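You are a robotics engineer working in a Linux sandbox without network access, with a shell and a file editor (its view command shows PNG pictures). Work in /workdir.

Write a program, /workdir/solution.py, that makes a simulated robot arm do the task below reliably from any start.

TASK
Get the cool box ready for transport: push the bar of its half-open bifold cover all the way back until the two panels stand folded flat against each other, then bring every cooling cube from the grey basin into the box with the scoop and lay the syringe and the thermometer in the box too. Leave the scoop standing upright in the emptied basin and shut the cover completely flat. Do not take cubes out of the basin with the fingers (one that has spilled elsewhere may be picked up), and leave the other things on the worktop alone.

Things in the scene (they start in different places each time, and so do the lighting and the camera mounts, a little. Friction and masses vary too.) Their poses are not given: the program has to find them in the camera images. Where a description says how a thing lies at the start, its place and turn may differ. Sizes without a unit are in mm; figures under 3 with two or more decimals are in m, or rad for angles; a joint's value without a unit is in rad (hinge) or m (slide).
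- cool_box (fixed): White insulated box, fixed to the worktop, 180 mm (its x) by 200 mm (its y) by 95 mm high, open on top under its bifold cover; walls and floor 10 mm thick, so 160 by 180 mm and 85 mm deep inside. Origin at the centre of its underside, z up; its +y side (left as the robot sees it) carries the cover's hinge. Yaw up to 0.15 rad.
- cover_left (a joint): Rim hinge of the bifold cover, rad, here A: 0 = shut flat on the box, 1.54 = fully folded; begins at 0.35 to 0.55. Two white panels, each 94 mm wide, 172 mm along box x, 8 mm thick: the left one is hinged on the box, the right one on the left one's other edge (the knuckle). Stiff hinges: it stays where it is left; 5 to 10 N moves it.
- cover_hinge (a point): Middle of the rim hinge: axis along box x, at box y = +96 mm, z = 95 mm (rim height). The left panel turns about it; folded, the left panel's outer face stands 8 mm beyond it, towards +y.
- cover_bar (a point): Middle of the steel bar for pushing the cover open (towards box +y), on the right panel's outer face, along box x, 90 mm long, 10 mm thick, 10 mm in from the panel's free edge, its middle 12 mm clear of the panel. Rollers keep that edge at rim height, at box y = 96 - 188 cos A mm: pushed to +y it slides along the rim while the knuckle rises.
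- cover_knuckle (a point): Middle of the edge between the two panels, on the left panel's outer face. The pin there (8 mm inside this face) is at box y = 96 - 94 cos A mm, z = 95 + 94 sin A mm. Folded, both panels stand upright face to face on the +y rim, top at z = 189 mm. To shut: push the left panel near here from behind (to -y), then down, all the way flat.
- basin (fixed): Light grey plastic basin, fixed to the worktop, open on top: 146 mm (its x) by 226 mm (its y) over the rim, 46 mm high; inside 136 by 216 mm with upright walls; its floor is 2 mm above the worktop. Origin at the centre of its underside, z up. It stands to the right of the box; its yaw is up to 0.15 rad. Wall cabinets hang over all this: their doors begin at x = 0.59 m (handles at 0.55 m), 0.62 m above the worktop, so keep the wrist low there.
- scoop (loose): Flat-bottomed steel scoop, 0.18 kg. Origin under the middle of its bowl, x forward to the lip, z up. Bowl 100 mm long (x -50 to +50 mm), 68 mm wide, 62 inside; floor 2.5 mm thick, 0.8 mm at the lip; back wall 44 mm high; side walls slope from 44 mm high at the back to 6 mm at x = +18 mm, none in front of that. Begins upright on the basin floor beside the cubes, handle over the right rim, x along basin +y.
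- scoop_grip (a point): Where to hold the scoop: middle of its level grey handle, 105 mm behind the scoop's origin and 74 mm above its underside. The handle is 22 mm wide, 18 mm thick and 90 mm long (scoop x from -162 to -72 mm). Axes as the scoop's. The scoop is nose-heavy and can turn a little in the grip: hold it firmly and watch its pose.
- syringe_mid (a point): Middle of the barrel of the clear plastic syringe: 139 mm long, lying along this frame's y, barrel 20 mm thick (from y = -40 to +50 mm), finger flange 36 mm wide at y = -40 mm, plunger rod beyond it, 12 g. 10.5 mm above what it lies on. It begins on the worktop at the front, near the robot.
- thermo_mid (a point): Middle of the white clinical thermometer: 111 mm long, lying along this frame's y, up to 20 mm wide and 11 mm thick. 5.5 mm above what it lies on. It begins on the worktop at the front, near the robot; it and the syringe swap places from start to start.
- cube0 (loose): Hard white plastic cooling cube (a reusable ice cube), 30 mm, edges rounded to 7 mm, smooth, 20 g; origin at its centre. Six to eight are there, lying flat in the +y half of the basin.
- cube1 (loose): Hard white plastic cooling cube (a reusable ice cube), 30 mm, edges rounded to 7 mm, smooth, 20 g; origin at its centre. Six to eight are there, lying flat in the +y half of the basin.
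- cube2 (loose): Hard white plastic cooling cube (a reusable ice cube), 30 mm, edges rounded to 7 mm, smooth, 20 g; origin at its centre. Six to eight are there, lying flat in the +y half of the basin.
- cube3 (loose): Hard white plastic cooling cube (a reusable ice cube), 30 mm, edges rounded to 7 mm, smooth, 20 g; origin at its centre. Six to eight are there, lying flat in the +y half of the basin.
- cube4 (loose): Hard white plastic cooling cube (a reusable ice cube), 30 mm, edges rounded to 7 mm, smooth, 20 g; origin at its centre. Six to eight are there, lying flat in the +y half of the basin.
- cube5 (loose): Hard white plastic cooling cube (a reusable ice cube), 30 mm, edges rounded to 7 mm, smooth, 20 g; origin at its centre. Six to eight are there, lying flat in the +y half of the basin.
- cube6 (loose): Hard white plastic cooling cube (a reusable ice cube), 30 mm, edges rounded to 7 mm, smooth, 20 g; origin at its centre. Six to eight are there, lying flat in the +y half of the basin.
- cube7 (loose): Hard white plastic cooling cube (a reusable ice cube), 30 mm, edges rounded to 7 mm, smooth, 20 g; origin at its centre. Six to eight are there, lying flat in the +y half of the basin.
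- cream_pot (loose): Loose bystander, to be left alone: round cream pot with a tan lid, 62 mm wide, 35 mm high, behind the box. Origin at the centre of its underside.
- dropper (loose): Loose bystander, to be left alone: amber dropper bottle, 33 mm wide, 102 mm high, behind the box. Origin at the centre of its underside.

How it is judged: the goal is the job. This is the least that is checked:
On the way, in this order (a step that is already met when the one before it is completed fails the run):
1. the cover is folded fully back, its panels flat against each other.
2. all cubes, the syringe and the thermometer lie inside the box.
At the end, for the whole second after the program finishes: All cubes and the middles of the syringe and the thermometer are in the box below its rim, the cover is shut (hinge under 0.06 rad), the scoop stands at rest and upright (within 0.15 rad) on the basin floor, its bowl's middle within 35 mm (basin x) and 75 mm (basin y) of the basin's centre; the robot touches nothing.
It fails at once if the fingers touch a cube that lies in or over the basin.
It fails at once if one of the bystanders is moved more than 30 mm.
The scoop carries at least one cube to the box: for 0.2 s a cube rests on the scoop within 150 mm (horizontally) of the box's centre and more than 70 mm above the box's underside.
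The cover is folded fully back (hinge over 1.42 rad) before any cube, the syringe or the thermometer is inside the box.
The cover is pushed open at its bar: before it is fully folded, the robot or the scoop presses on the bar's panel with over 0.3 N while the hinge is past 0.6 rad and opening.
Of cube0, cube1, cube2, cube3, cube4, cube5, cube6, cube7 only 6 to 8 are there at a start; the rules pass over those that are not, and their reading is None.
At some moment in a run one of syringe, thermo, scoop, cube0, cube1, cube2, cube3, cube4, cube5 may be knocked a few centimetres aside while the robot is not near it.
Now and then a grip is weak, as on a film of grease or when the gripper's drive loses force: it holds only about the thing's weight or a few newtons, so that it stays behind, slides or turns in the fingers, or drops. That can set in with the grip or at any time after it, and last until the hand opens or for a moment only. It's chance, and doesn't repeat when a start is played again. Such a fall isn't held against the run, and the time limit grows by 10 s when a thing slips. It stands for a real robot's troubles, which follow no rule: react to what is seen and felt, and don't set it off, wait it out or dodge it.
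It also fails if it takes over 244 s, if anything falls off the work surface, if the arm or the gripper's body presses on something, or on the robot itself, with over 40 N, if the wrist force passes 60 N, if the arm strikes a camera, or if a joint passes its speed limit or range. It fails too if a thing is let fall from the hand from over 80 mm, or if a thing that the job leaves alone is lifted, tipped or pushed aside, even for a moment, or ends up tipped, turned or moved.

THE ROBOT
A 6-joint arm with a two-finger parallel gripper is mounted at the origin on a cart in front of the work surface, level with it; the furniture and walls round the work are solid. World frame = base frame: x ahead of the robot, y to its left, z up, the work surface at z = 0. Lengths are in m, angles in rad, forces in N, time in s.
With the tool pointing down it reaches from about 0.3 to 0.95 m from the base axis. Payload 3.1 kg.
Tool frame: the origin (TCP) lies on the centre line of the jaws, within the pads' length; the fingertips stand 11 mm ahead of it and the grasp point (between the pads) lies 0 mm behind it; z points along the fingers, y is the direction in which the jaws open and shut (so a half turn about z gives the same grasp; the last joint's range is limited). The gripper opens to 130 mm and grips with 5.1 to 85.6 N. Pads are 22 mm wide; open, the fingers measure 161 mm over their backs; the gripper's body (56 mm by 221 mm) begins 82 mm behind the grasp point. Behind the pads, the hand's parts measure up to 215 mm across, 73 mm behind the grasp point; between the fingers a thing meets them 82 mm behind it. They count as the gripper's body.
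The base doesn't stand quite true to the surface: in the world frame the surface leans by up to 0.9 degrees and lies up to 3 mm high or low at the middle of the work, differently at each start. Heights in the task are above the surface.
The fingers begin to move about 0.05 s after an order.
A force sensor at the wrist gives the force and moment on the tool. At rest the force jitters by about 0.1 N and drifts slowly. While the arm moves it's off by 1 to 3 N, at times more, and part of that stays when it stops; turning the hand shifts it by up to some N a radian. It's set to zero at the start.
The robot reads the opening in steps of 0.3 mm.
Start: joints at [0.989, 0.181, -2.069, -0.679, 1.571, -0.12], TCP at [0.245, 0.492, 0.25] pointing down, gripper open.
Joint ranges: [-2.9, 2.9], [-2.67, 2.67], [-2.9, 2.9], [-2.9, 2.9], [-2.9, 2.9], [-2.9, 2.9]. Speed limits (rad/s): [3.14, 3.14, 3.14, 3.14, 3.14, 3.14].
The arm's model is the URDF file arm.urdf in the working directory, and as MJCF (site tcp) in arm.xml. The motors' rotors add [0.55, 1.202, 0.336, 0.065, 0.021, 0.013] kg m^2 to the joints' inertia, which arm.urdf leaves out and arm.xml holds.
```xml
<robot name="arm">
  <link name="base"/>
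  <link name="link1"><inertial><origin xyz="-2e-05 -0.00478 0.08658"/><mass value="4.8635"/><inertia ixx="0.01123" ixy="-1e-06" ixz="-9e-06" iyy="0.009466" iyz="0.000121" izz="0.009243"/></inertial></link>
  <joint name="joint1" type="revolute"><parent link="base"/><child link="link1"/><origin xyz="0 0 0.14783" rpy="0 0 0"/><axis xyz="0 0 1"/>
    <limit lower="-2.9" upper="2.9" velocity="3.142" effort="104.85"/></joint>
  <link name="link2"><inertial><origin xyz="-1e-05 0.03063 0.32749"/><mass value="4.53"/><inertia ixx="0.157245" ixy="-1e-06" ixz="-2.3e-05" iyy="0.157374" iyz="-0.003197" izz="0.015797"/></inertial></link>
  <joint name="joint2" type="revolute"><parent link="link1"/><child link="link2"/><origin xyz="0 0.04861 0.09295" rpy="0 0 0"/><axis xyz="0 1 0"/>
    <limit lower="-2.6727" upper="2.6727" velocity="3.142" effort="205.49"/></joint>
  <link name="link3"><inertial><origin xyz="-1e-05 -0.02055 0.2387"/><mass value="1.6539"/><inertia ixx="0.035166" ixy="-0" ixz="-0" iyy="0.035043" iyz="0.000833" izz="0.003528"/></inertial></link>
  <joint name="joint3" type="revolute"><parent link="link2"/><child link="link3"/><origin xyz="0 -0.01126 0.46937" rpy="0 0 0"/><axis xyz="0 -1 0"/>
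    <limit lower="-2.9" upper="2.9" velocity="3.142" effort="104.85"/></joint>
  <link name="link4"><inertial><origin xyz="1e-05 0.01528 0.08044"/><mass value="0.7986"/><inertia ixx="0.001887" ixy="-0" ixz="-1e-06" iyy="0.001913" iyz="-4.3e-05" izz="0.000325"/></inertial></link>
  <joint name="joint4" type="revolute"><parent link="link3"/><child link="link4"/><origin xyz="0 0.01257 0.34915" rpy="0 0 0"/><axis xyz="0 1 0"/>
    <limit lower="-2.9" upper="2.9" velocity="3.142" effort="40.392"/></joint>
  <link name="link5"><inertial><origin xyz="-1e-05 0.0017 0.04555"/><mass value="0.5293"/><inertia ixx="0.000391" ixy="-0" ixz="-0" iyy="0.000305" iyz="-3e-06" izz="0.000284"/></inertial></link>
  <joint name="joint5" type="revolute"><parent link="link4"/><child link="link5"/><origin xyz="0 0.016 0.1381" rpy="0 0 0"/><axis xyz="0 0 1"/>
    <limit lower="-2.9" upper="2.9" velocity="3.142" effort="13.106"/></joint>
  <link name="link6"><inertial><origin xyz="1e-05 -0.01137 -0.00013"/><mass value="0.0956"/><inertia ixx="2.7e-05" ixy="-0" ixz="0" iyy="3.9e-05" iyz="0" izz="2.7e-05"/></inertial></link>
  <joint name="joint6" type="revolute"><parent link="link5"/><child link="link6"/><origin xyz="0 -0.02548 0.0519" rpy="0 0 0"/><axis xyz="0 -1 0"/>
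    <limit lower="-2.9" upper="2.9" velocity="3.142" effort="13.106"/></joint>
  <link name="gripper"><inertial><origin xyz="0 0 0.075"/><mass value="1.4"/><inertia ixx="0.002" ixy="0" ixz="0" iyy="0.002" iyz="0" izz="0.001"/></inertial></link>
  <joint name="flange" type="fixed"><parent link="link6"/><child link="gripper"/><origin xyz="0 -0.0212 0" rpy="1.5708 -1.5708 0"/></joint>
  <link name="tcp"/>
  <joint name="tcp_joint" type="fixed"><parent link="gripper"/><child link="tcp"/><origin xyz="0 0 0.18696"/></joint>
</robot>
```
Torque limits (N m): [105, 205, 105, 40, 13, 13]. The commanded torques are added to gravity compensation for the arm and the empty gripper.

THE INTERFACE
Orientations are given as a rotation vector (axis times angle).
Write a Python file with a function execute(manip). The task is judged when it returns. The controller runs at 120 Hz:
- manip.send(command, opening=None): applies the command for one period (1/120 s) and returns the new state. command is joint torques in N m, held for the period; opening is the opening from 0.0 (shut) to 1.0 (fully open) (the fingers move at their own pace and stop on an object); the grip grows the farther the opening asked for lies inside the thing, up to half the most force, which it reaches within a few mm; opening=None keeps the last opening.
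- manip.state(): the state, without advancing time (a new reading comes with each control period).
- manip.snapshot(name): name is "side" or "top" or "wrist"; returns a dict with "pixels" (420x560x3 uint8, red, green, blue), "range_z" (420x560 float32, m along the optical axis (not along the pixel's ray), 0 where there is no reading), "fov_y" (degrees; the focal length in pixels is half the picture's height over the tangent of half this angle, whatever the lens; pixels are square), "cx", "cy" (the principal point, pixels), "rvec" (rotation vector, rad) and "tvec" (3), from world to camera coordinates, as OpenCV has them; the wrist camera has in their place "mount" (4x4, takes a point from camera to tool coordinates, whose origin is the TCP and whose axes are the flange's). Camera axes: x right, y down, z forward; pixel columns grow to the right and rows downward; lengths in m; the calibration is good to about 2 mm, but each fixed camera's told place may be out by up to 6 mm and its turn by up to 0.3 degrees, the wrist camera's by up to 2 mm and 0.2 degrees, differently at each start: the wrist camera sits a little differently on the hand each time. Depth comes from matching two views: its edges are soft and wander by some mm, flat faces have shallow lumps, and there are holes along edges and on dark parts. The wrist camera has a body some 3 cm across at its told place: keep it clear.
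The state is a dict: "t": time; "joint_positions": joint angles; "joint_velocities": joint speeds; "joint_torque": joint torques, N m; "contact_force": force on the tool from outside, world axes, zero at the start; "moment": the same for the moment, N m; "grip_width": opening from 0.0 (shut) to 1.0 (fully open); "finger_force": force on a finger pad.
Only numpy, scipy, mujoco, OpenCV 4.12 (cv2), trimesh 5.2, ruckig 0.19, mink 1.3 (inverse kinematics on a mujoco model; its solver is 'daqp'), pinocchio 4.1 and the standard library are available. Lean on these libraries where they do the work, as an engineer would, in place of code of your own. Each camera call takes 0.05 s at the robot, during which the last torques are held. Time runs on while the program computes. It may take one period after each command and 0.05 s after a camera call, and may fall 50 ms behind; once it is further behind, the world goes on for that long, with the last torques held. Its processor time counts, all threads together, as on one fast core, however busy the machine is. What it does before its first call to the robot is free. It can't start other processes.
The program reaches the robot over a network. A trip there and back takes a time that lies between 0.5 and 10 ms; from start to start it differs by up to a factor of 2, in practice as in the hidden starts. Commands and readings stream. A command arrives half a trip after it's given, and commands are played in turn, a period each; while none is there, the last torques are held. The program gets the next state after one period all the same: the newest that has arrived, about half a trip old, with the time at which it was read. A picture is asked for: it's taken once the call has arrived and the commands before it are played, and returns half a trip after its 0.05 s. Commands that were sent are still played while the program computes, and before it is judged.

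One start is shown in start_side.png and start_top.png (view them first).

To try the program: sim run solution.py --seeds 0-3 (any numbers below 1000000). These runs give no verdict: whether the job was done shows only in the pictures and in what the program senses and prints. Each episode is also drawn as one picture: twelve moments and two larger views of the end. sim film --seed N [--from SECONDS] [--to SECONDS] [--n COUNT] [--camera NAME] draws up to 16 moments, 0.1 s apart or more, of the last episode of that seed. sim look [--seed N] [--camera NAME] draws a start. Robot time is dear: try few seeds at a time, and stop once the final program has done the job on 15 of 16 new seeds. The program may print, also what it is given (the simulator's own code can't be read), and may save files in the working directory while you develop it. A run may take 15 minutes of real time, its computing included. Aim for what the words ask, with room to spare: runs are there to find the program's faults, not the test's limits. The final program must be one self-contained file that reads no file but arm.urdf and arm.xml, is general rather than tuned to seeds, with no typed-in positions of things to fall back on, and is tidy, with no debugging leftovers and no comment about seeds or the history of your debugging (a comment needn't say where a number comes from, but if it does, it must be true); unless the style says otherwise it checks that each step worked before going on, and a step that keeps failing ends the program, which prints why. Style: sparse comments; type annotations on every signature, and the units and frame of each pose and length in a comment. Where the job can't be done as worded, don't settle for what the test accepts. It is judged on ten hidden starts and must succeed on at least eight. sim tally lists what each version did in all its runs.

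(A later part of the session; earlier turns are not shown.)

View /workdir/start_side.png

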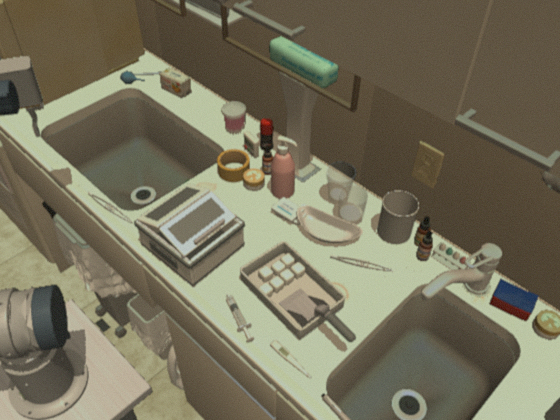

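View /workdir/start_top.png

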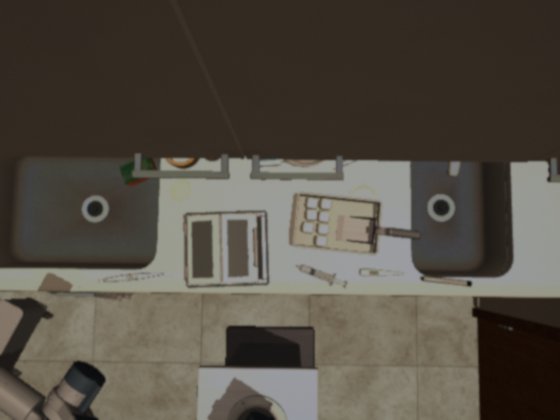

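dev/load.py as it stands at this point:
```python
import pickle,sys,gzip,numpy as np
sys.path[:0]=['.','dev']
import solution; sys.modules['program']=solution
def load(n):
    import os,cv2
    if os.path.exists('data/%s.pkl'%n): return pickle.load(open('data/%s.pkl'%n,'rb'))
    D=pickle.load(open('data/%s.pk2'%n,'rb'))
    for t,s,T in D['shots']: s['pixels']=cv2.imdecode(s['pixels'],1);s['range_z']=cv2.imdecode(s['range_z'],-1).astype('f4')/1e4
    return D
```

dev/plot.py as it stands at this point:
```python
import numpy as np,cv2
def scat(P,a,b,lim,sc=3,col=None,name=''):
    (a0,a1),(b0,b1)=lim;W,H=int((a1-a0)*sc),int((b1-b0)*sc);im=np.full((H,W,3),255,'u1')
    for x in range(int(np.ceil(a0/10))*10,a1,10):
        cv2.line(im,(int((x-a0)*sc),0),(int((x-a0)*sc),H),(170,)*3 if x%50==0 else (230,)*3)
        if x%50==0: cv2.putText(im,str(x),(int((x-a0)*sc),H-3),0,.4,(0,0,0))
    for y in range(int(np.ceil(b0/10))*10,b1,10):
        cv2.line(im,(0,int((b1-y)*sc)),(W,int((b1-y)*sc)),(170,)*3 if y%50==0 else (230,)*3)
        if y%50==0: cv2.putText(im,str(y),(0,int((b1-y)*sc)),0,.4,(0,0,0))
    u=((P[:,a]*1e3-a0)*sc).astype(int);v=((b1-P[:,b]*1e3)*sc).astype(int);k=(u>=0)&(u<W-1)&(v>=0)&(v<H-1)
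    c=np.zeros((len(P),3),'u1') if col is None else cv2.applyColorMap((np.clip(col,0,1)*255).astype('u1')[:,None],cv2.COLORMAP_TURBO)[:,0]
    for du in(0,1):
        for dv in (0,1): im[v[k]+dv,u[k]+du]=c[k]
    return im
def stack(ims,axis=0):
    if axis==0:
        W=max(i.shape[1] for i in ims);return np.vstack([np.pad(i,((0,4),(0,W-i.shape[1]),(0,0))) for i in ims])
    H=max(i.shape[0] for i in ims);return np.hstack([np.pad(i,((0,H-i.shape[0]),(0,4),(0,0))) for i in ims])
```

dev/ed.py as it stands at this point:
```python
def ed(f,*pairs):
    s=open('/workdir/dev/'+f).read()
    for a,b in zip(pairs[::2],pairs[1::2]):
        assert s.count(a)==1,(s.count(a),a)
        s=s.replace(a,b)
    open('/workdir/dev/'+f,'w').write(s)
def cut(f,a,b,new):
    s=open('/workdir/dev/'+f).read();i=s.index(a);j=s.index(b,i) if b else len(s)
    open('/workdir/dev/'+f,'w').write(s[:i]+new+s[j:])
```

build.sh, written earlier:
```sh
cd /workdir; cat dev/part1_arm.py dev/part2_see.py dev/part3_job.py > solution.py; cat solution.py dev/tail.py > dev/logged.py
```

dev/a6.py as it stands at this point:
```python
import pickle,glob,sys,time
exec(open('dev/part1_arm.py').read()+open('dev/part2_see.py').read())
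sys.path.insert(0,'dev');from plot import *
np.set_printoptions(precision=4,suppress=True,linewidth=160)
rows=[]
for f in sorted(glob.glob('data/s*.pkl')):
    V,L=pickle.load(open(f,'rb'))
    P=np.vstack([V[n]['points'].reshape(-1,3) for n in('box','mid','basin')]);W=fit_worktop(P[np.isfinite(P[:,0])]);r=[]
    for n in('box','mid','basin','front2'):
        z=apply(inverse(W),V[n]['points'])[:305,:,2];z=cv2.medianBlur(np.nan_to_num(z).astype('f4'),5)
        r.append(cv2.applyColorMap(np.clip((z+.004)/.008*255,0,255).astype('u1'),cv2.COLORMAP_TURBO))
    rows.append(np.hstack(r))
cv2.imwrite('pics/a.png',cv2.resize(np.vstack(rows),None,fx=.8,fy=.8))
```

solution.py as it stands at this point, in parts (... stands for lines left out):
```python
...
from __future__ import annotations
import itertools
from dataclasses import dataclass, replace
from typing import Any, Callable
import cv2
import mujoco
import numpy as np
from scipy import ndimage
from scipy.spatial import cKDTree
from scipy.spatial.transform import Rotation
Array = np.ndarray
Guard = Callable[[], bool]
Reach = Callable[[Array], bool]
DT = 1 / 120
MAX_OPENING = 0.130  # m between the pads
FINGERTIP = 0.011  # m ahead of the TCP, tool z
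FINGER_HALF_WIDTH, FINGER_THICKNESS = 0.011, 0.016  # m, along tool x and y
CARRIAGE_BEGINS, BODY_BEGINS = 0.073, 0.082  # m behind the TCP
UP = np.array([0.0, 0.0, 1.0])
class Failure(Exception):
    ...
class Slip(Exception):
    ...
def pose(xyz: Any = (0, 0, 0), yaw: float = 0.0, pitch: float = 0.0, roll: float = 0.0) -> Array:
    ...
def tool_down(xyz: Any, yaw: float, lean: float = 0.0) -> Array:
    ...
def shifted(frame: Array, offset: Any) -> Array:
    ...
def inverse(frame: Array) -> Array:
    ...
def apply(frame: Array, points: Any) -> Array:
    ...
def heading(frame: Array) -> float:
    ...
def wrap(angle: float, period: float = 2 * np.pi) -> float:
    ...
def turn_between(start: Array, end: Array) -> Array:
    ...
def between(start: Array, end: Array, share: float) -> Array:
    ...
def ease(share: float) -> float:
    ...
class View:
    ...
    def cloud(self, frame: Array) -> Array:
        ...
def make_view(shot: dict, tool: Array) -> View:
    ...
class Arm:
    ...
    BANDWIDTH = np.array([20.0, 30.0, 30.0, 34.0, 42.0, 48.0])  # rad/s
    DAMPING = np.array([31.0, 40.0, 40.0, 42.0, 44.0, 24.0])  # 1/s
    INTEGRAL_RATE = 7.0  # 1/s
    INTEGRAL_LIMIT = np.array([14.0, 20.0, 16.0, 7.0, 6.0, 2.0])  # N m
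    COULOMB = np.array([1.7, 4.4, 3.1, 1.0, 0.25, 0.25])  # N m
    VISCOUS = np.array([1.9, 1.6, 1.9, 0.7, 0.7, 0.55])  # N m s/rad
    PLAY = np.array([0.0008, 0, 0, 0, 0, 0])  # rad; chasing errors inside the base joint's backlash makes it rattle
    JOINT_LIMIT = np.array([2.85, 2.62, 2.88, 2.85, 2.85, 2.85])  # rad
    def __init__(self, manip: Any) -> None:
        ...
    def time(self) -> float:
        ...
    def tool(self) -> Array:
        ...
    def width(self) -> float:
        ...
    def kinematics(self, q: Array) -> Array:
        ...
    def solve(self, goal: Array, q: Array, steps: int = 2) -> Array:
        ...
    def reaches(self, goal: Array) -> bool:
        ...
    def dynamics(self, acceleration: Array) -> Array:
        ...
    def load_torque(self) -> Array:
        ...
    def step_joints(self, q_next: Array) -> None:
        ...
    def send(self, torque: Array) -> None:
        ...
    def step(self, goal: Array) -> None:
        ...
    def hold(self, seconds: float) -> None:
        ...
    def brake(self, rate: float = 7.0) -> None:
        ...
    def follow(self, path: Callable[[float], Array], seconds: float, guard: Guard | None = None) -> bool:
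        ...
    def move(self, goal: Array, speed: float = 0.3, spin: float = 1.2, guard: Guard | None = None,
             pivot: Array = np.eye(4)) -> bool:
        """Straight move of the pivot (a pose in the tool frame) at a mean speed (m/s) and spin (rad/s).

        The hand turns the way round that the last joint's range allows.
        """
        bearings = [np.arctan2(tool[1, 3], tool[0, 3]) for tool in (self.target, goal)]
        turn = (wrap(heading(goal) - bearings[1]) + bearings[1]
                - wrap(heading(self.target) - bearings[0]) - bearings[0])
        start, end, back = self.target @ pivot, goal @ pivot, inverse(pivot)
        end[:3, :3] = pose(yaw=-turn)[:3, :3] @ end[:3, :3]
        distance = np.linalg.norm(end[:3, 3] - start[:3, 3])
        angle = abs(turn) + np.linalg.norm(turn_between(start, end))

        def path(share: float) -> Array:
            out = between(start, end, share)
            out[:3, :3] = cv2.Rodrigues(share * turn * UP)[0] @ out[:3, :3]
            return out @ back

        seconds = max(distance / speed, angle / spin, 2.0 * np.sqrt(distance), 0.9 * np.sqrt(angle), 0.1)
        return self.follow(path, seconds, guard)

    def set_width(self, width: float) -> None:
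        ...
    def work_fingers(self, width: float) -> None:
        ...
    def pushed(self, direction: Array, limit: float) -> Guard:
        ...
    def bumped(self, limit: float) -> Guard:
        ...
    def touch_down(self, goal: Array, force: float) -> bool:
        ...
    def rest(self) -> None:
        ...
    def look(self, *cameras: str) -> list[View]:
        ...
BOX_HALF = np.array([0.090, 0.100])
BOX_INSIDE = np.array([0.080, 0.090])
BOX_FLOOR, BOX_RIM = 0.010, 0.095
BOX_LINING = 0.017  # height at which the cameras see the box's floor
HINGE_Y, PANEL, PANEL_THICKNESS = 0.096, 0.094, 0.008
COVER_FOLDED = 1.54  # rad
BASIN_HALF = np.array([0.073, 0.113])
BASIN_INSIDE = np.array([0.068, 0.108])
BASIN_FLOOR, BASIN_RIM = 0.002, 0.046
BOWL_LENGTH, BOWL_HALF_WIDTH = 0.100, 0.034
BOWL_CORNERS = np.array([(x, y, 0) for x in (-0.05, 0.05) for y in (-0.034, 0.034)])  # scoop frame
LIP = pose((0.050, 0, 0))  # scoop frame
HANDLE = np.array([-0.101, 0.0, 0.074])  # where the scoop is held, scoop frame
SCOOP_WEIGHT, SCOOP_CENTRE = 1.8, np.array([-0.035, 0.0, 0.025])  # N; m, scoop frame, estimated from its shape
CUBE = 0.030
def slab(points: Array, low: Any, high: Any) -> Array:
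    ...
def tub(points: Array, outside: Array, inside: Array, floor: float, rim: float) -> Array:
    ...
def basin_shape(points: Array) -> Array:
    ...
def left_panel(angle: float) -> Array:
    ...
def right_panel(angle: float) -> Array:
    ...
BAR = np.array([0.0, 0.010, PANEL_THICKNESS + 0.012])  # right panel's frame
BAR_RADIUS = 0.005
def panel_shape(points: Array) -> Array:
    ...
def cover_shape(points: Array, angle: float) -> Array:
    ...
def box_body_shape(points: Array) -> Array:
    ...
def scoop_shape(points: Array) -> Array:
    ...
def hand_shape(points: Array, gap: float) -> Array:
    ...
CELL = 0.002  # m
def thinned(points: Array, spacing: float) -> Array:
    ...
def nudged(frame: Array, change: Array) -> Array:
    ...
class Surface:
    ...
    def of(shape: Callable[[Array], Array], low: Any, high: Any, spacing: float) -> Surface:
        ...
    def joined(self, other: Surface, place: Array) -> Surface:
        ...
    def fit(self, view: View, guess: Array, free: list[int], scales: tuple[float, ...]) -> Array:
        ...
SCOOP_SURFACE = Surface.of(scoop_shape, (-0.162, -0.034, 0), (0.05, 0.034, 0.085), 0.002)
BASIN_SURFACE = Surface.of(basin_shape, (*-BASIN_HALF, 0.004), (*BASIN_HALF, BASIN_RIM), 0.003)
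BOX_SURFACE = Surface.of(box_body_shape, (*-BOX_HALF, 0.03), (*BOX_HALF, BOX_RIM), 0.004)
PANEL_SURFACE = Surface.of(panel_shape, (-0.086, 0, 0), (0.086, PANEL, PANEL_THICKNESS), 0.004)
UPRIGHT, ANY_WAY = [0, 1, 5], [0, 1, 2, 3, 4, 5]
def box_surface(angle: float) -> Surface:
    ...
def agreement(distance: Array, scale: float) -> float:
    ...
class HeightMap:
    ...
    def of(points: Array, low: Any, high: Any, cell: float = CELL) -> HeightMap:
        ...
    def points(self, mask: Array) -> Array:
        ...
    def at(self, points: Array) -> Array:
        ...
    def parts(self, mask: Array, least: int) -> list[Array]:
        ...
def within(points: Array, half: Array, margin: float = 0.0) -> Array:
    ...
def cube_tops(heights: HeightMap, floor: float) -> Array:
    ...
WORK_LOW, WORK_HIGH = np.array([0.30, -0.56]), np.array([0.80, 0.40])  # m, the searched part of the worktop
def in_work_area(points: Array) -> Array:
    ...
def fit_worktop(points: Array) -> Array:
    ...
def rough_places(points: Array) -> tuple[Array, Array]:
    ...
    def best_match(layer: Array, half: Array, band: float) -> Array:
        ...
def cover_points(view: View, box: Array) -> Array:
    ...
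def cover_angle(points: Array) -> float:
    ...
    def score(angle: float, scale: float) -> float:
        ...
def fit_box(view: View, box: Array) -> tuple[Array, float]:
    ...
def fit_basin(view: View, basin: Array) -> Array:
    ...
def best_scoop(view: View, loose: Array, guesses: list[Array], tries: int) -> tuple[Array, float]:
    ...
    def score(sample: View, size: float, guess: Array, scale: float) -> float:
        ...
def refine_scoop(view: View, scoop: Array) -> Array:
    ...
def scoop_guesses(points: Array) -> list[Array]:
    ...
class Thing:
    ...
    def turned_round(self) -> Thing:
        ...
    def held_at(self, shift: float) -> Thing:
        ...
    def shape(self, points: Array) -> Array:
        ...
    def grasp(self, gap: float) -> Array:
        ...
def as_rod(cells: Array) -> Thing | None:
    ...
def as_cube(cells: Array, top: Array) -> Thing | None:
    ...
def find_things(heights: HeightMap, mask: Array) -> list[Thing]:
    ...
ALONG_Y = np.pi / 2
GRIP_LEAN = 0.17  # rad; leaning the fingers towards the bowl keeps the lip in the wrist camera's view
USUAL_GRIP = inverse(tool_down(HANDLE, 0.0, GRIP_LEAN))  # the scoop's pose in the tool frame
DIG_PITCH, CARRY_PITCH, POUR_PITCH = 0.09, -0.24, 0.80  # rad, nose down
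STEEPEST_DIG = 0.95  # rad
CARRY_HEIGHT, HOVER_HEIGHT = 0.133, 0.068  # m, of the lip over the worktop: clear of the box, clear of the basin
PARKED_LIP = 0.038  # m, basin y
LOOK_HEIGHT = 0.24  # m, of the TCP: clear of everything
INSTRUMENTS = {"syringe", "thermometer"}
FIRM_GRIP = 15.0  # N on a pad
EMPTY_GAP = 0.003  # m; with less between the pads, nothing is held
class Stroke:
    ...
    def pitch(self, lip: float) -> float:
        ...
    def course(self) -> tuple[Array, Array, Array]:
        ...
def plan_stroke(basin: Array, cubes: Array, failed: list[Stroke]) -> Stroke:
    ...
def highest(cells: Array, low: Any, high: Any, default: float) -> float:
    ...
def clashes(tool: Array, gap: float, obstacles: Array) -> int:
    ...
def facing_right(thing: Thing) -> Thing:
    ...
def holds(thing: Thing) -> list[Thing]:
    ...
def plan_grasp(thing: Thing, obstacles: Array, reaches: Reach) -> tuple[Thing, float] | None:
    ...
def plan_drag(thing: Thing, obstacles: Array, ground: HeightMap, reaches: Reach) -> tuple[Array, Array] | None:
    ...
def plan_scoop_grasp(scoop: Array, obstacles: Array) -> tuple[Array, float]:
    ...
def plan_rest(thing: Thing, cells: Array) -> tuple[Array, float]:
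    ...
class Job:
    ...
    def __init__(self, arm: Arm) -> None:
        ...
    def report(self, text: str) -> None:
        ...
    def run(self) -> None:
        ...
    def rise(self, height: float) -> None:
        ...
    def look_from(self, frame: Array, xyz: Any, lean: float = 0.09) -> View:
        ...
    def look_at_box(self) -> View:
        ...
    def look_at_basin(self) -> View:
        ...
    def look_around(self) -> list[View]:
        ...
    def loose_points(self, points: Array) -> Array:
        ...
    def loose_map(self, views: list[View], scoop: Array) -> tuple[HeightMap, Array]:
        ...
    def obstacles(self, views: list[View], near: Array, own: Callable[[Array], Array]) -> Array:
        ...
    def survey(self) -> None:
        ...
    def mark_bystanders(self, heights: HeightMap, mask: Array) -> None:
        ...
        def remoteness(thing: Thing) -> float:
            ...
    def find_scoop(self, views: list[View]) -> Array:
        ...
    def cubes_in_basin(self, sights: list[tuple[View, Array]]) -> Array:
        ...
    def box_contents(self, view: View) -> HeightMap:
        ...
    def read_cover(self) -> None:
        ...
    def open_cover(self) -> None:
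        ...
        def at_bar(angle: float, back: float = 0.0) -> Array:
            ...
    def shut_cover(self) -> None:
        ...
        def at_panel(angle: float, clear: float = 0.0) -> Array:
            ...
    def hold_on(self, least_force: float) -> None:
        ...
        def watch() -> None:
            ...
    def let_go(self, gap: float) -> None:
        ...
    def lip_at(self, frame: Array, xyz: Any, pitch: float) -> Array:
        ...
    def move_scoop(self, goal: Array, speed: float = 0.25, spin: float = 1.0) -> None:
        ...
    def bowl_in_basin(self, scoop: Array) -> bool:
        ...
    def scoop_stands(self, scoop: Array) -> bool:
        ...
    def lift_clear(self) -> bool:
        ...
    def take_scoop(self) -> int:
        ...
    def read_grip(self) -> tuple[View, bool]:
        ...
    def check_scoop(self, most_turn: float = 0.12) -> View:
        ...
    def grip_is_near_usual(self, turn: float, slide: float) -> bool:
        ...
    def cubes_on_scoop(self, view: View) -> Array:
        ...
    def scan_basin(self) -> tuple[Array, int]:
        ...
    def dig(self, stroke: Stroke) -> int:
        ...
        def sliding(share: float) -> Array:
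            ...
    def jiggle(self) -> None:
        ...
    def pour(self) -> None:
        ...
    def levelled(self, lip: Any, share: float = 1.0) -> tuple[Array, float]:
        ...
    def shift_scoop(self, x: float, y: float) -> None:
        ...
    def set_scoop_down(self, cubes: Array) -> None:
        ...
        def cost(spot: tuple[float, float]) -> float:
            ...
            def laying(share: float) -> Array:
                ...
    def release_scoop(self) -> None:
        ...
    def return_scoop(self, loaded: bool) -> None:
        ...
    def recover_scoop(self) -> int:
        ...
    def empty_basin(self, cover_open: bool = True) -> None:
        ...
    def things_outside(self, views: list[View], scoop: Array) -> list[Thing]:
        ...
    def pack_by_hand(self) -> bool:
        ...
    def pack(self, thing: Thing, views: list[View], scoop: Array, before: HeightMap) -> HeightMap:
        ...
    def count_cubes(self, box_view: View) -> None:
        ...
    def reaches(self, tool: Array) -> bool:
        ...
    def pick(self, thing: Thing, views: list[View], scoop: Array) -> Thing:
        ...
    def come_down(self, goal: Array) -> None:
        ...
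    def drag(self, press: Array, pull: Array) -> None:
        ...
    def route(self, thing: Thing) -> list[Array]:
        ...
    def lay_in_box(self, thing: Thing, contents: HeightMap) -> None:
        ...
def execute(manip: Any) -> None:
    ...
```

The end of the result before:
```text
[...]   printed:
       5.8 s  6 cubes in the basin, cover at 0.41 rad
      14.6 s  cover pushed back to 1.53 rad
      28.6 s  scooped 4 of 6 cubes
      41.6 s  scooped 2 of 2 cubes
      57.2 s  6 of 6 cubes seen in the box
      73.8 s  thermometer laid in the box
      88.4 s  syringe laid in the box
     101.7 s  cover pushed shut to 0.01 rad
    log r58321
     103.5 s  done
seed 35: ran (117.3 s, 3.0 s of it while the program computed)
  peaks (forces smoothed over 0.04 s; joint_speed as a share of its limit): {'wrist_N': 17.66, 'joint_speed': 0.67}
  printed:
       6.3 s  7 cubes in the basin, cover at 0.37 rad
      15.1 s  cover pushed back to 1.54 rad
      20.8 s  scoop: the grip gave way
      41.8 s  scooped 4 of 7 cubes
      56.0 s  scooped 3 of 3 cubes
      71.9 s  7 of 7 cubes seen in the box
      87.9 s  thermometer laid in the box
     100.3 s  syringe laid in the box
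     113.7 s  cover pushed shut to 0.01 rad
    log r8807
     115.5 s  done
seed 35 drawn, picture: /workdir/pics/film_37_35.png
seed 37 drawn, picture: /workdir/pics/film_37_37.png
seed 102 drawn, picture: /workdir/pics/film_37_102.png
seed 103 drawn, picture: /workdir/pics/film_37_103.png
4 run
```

```bash
cd /workdir; cat dev/a13.py; python - <<'E'
import sys; sys.path[:0]=['dev']
from load import *;from solution import *;from plot import stack
np.set_printoptions(precision=3,suppress=True,linewidth=160)
rows=[]
for f in 'r56537 r65731 r58321 r8807'.split():
    D=load(f);L=D['log'];t=L[:,0];qr=L[:,15:21];v=np.abs(np.diff(qr,axis=0))*120;v[np.diff(t)>.02]=0
    m=v.max(1);print(f,'j3',L[:,11].min(),'box',D['job']['box'][:2,3],D['job']['basin'][:2,3])
    for _ in range(3):
        i=m.argmax();print('   t %.1f j%d %.2f'%(t[i],v[i].argmax()+1,m[i]));m[max(0,i-200):i+200]=0
    for e in D['ev']:
        if e[0]=='lay_in_box': x=e[4][0];print('   ',x['name'],x['middle'],x['cant'],x['tips'])
    W=[w for w in D['shots'] if 'mount' in w[1]]
    ts=[e for e in D['ev'] if e[0]=='shut_cover'][0][1]
    last=[w for w in W if w[0]<ts][-4]
    k=D['job']['keep_off'].height
    km=cv2.resize((k[::-1,::-1]*255).astype('u1'),(360,190));km=np.dstack([np.pad(km,((0,115),(0,0)))]*3)
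    rows.append(stack([np.ascontiguousarray(w[1]['pixels'][:305,100:460,::-1]) for w in (W[3],last,W[-1])]+[km],1))
cv2.imwrite('pics/b.png',stack(rows))
E
for r in r56537 r65731 r58321 r8807; do python dev/a13.py $r | tail -4; done
```

View /workdir/pics/b.png

```text
from load import *;from solution import *
import glob,os
np.set_printoptions(precision=3,suppress=True,linewidth=160)
class M:
    def state(s): return dict(joint_positions=np.zeros(6))
A=Arm(M())
for f in sys.argv[1:] or [os.path.basename(x)[:-4] for x in sorted(glob.glob('data/r*'),key=os.path.getmtime)]:
    D=load(f);L=D['log'];J=D['job']
    P=make_view(D['shots'][1][1],None).points;P=P[(P[:,2]>.1)&(P[:,2]<.25)&(P[:,0]>.6)&(P[:,0]<.8)&(P[:,1]>-.6)&(P[:,1]<.4)]
    out=[]
    for Q in(P[P[:,1]<-.44],P[(P[:,1]>-.44)&(P[:,0]>.67)]):
        d=[(hand_shape(apply(inverse(A.kinematics(r[9:15])),Q),r[7]/1e3).min(),r[0]) for r in L[::10]];out.append(np.array(min(d)))
    print(f,'basin',J['basin'][:2,3],round(heading(J['basin']),2),'box',J['box'][:2,3],'tap,clutter',*out,'maxz',max(A.kinematics(r[9:15])[2,3] for r in L[::10]).round(3))
r56537 j3 -2.715704337825422 box [0.526 0.157] [ 0.49  -0.236]
   t 69.4 j6 2.25
   t 95.1 j6 1.87
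   t 80.7 j6 1.86
    thermometer [ 0.504 -0.024  0.011] -0.0 0.001
    syringe [ 0.378 -0.311  0.02 ] -0.0 0.003
r65731 j3 -2.8078631789574238 box [0.558 0.04 ] [ 0.495 -0.241]
   t 93.7 j6 2.40
   t 63.2 j6 2.37
   t 95.8 j4 1.87
    syringe [ 0.381 -0.239  0.02 ] -0.0 0.003
    thermometer [0.407 0.032 0.011] 0.12 0.001
r58321 j3 -2.7314315013867967 box [0.548 0.157] [ 0.525 -0.114]
   t 59.1 j6 1.93
   t 72.4 j6 1.87
   t 87.0 j6 1.86
    thermometer [ 0.397 -0.173  0.011] -0.0 0.001
    syringe [ 0.458 -0.323  0.02 ] -0.0 0.003
r8807 j3 -2.7202335218645053 box [0.56  0.028] [ 0.54  -0.269]
   t 73.8 j6 1.93
   t 86.4 j6 1.86
   t 99.1 j6 1.86
    thermometer [ 0.412 -0.239  0.011] -0.0 0.001
    syringe [ 0.421 -0.07   0.02 ] 0.12 0.003
r56537 basin [ 0.49  -0.236] 0.15 box [0.526 0.157] tap,clutter [ 0.068 25.283] [ 0.125 11.092] maxz 0.282
r65731 basin [ 0.495 -0.241] 0.06 box [0.558 0.04 ] tap,clutter [ 0.034 19.008] [ 0.057 83.1  ] maxz 0.279
r58321 basin [ 0.525 -0.114] -0.1 box [0.548 0.157] tap,clutter [ 0.15  18.108] [ 0.094 10.183] maxz 0.276
r8807 basin [ 0.54  -0.269] 0.1 box [0.56  0.028] tap,clutter [ 0.009 27.417] [ 0.041 96.175] maxz 0.281
```

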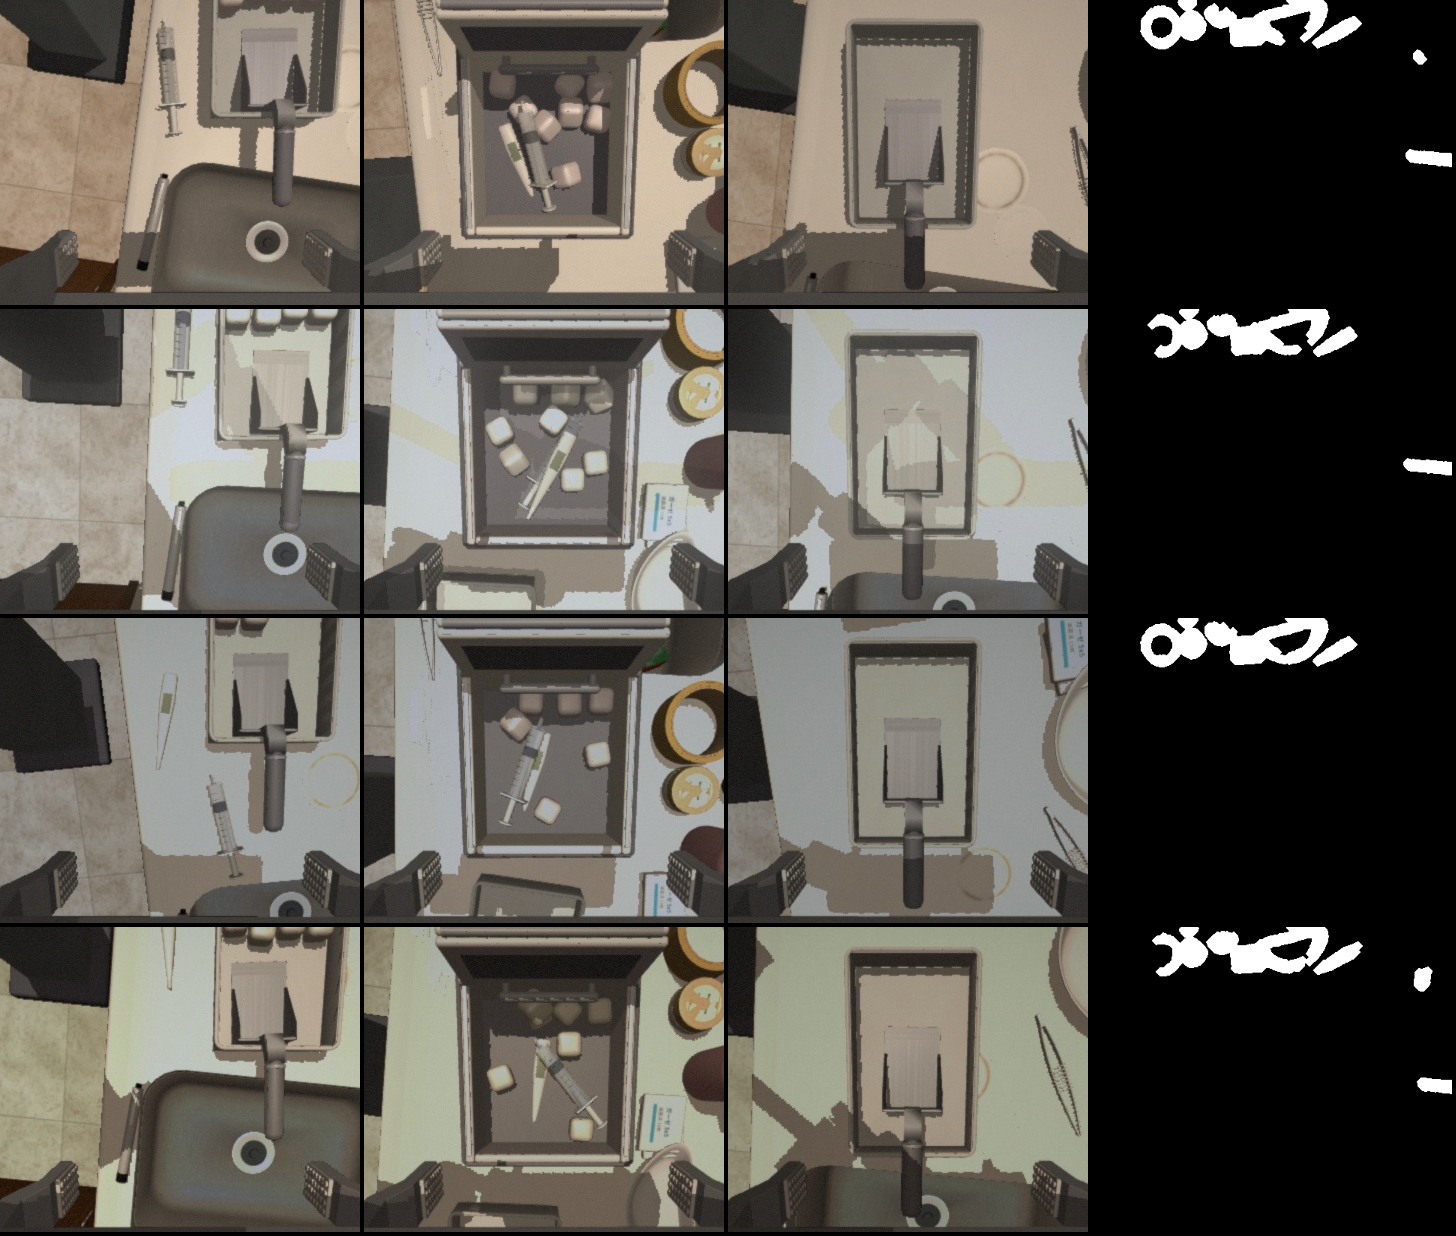

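```bash
cd /workdir/dev; python - <<'E'
from ed import *
ed('part1_arm.py',
'''        turn = (wrap(heading(goal) - bearings[1]) + bearings[1]
                - wrap(heading(self.target) - bearings[0]) - bearings[0])
''','''        wrist_turn = wrap(heading(goal) - bearings[1]) - wrap(heading(self.target) - bearings[0])
        turn = wrist_turn + bearings[1] - bearings[0]
''',
'angle = abs(turn) + np','angle = max(abs(turn), abs(wrist_turn)) + np')
E
cd ..; sh dev/build.sh; awk 'length>120' solution.py; md5sum solution.py; sim run solution.py --seeds 104-107
```

```text
f800b75cd7e46c1f84d102b11fe338fc  solution.py
seed 104: ran (109.37 s, 2.35 s of it while the program computed)
  peaks (forces smoothed over 0.04 s; joint_speed as a share of its limit): {'wrist_N': 17.11, 'joint_speed': 0.62}
  printed:
       6.0 s  7 cubes in the basin, cover at 0.42 rad
      15.0 s  cover pushed back to 1.54 rad
      29.3 s  scooped 4 of 7 cubes
      44.5 s  scooped 3 of 3 cubes
      61.5 s  7 of 7 cubes seen in the box
      77.7 s  thermometer laid in the box
      92.5 s  syringe laid in the box
     106.1 s  cover pushed shut to 0.01 rad
     107.6 s  done
seed 105: ran (92.24 s, 2.62 s of it while the program computed)
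  peaks (forces smoothed over 0.04 s; joint_speed as a share of its limit): {'wrist_N': 14.68, 'joint_speed': 0.57}
  printed:
       5.8 s  7 cubes in the basin, cover at 0.42 rad
      14.4 s  cover pushed back to 1.53 rad
      19.6 s  scoop: the scoop turned by 0.18 rad and slid by 11 mm
      40.6 s  scooped 4 of 7 cubes
      55.2 s  scooped 3 of 3 cubes
      71.0 s  7 of 7 cubes seen in the box
      86.8 s  thermometer laid in the box
      90.5 s  giving up: the syringe cannot be found
seed 106: ran (120.68 s, 2.62 s of it while the program computed)
  peaks (forces smoothed over 0.04 s; joint_speed as a share of its limit): {'wrist_N': 15.64, 'joint_speed': 0.63}
  printed:
       6.1 s  6 cubes in the basin, cover at 0.55 rad
      15.2 s  cover pushed back to 1.55 rad
      29.4 s  scooped 4 of 6 cubes
      44.6 s  scooped 2 of 2 cubes
      61.9 s  6 of 6 cubes seen in the box
      78.2 s  thermometer laid in the box
      93.1 s  syringe laid in the box
     107.0 s  cover pushed shut to 0.01 rad
     108.7 s  the scoop is out of place
     119.0 s  done
seed 107: ran (107.82 s, 2.52 s of it while the program computed)
  peaks (forces smoothed over 0.04 s; joint_speed as a share of its limit): {'wrist_N': 16.12, 'joint_speed': 0.63}
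  printed:
       6.0 s  7 cubes in the basin, cover at 0.45 rad
      14.8 s  cover pushed back to 1.53 rad
      29.1 s  scooped 4 of 7 cubes
      44.2 s  scooped 3 of 3 cubes
      61.1 s  7 of 7 cubes seen in the box
      76.3 s  thermometer laid in the box
      90.8 s  syringe laid in the box
     104.5 s  cover pushed shut to 0.01 rad
     106.0 s  done
seed 104 drawn, picture: /workdir/pics/film_41_104.png
seed 105 drawn, picture: /workdir/pics/film_41_105.png
seed 106 drawn, picture: /workdir/pics/film_41_106.png
seed 107 drawn, picture: /workdir/pics/film_41_107.png
4 run
```

View /workdir/pics/film_41_105.png

View /workdir/pics/film_41_106.png

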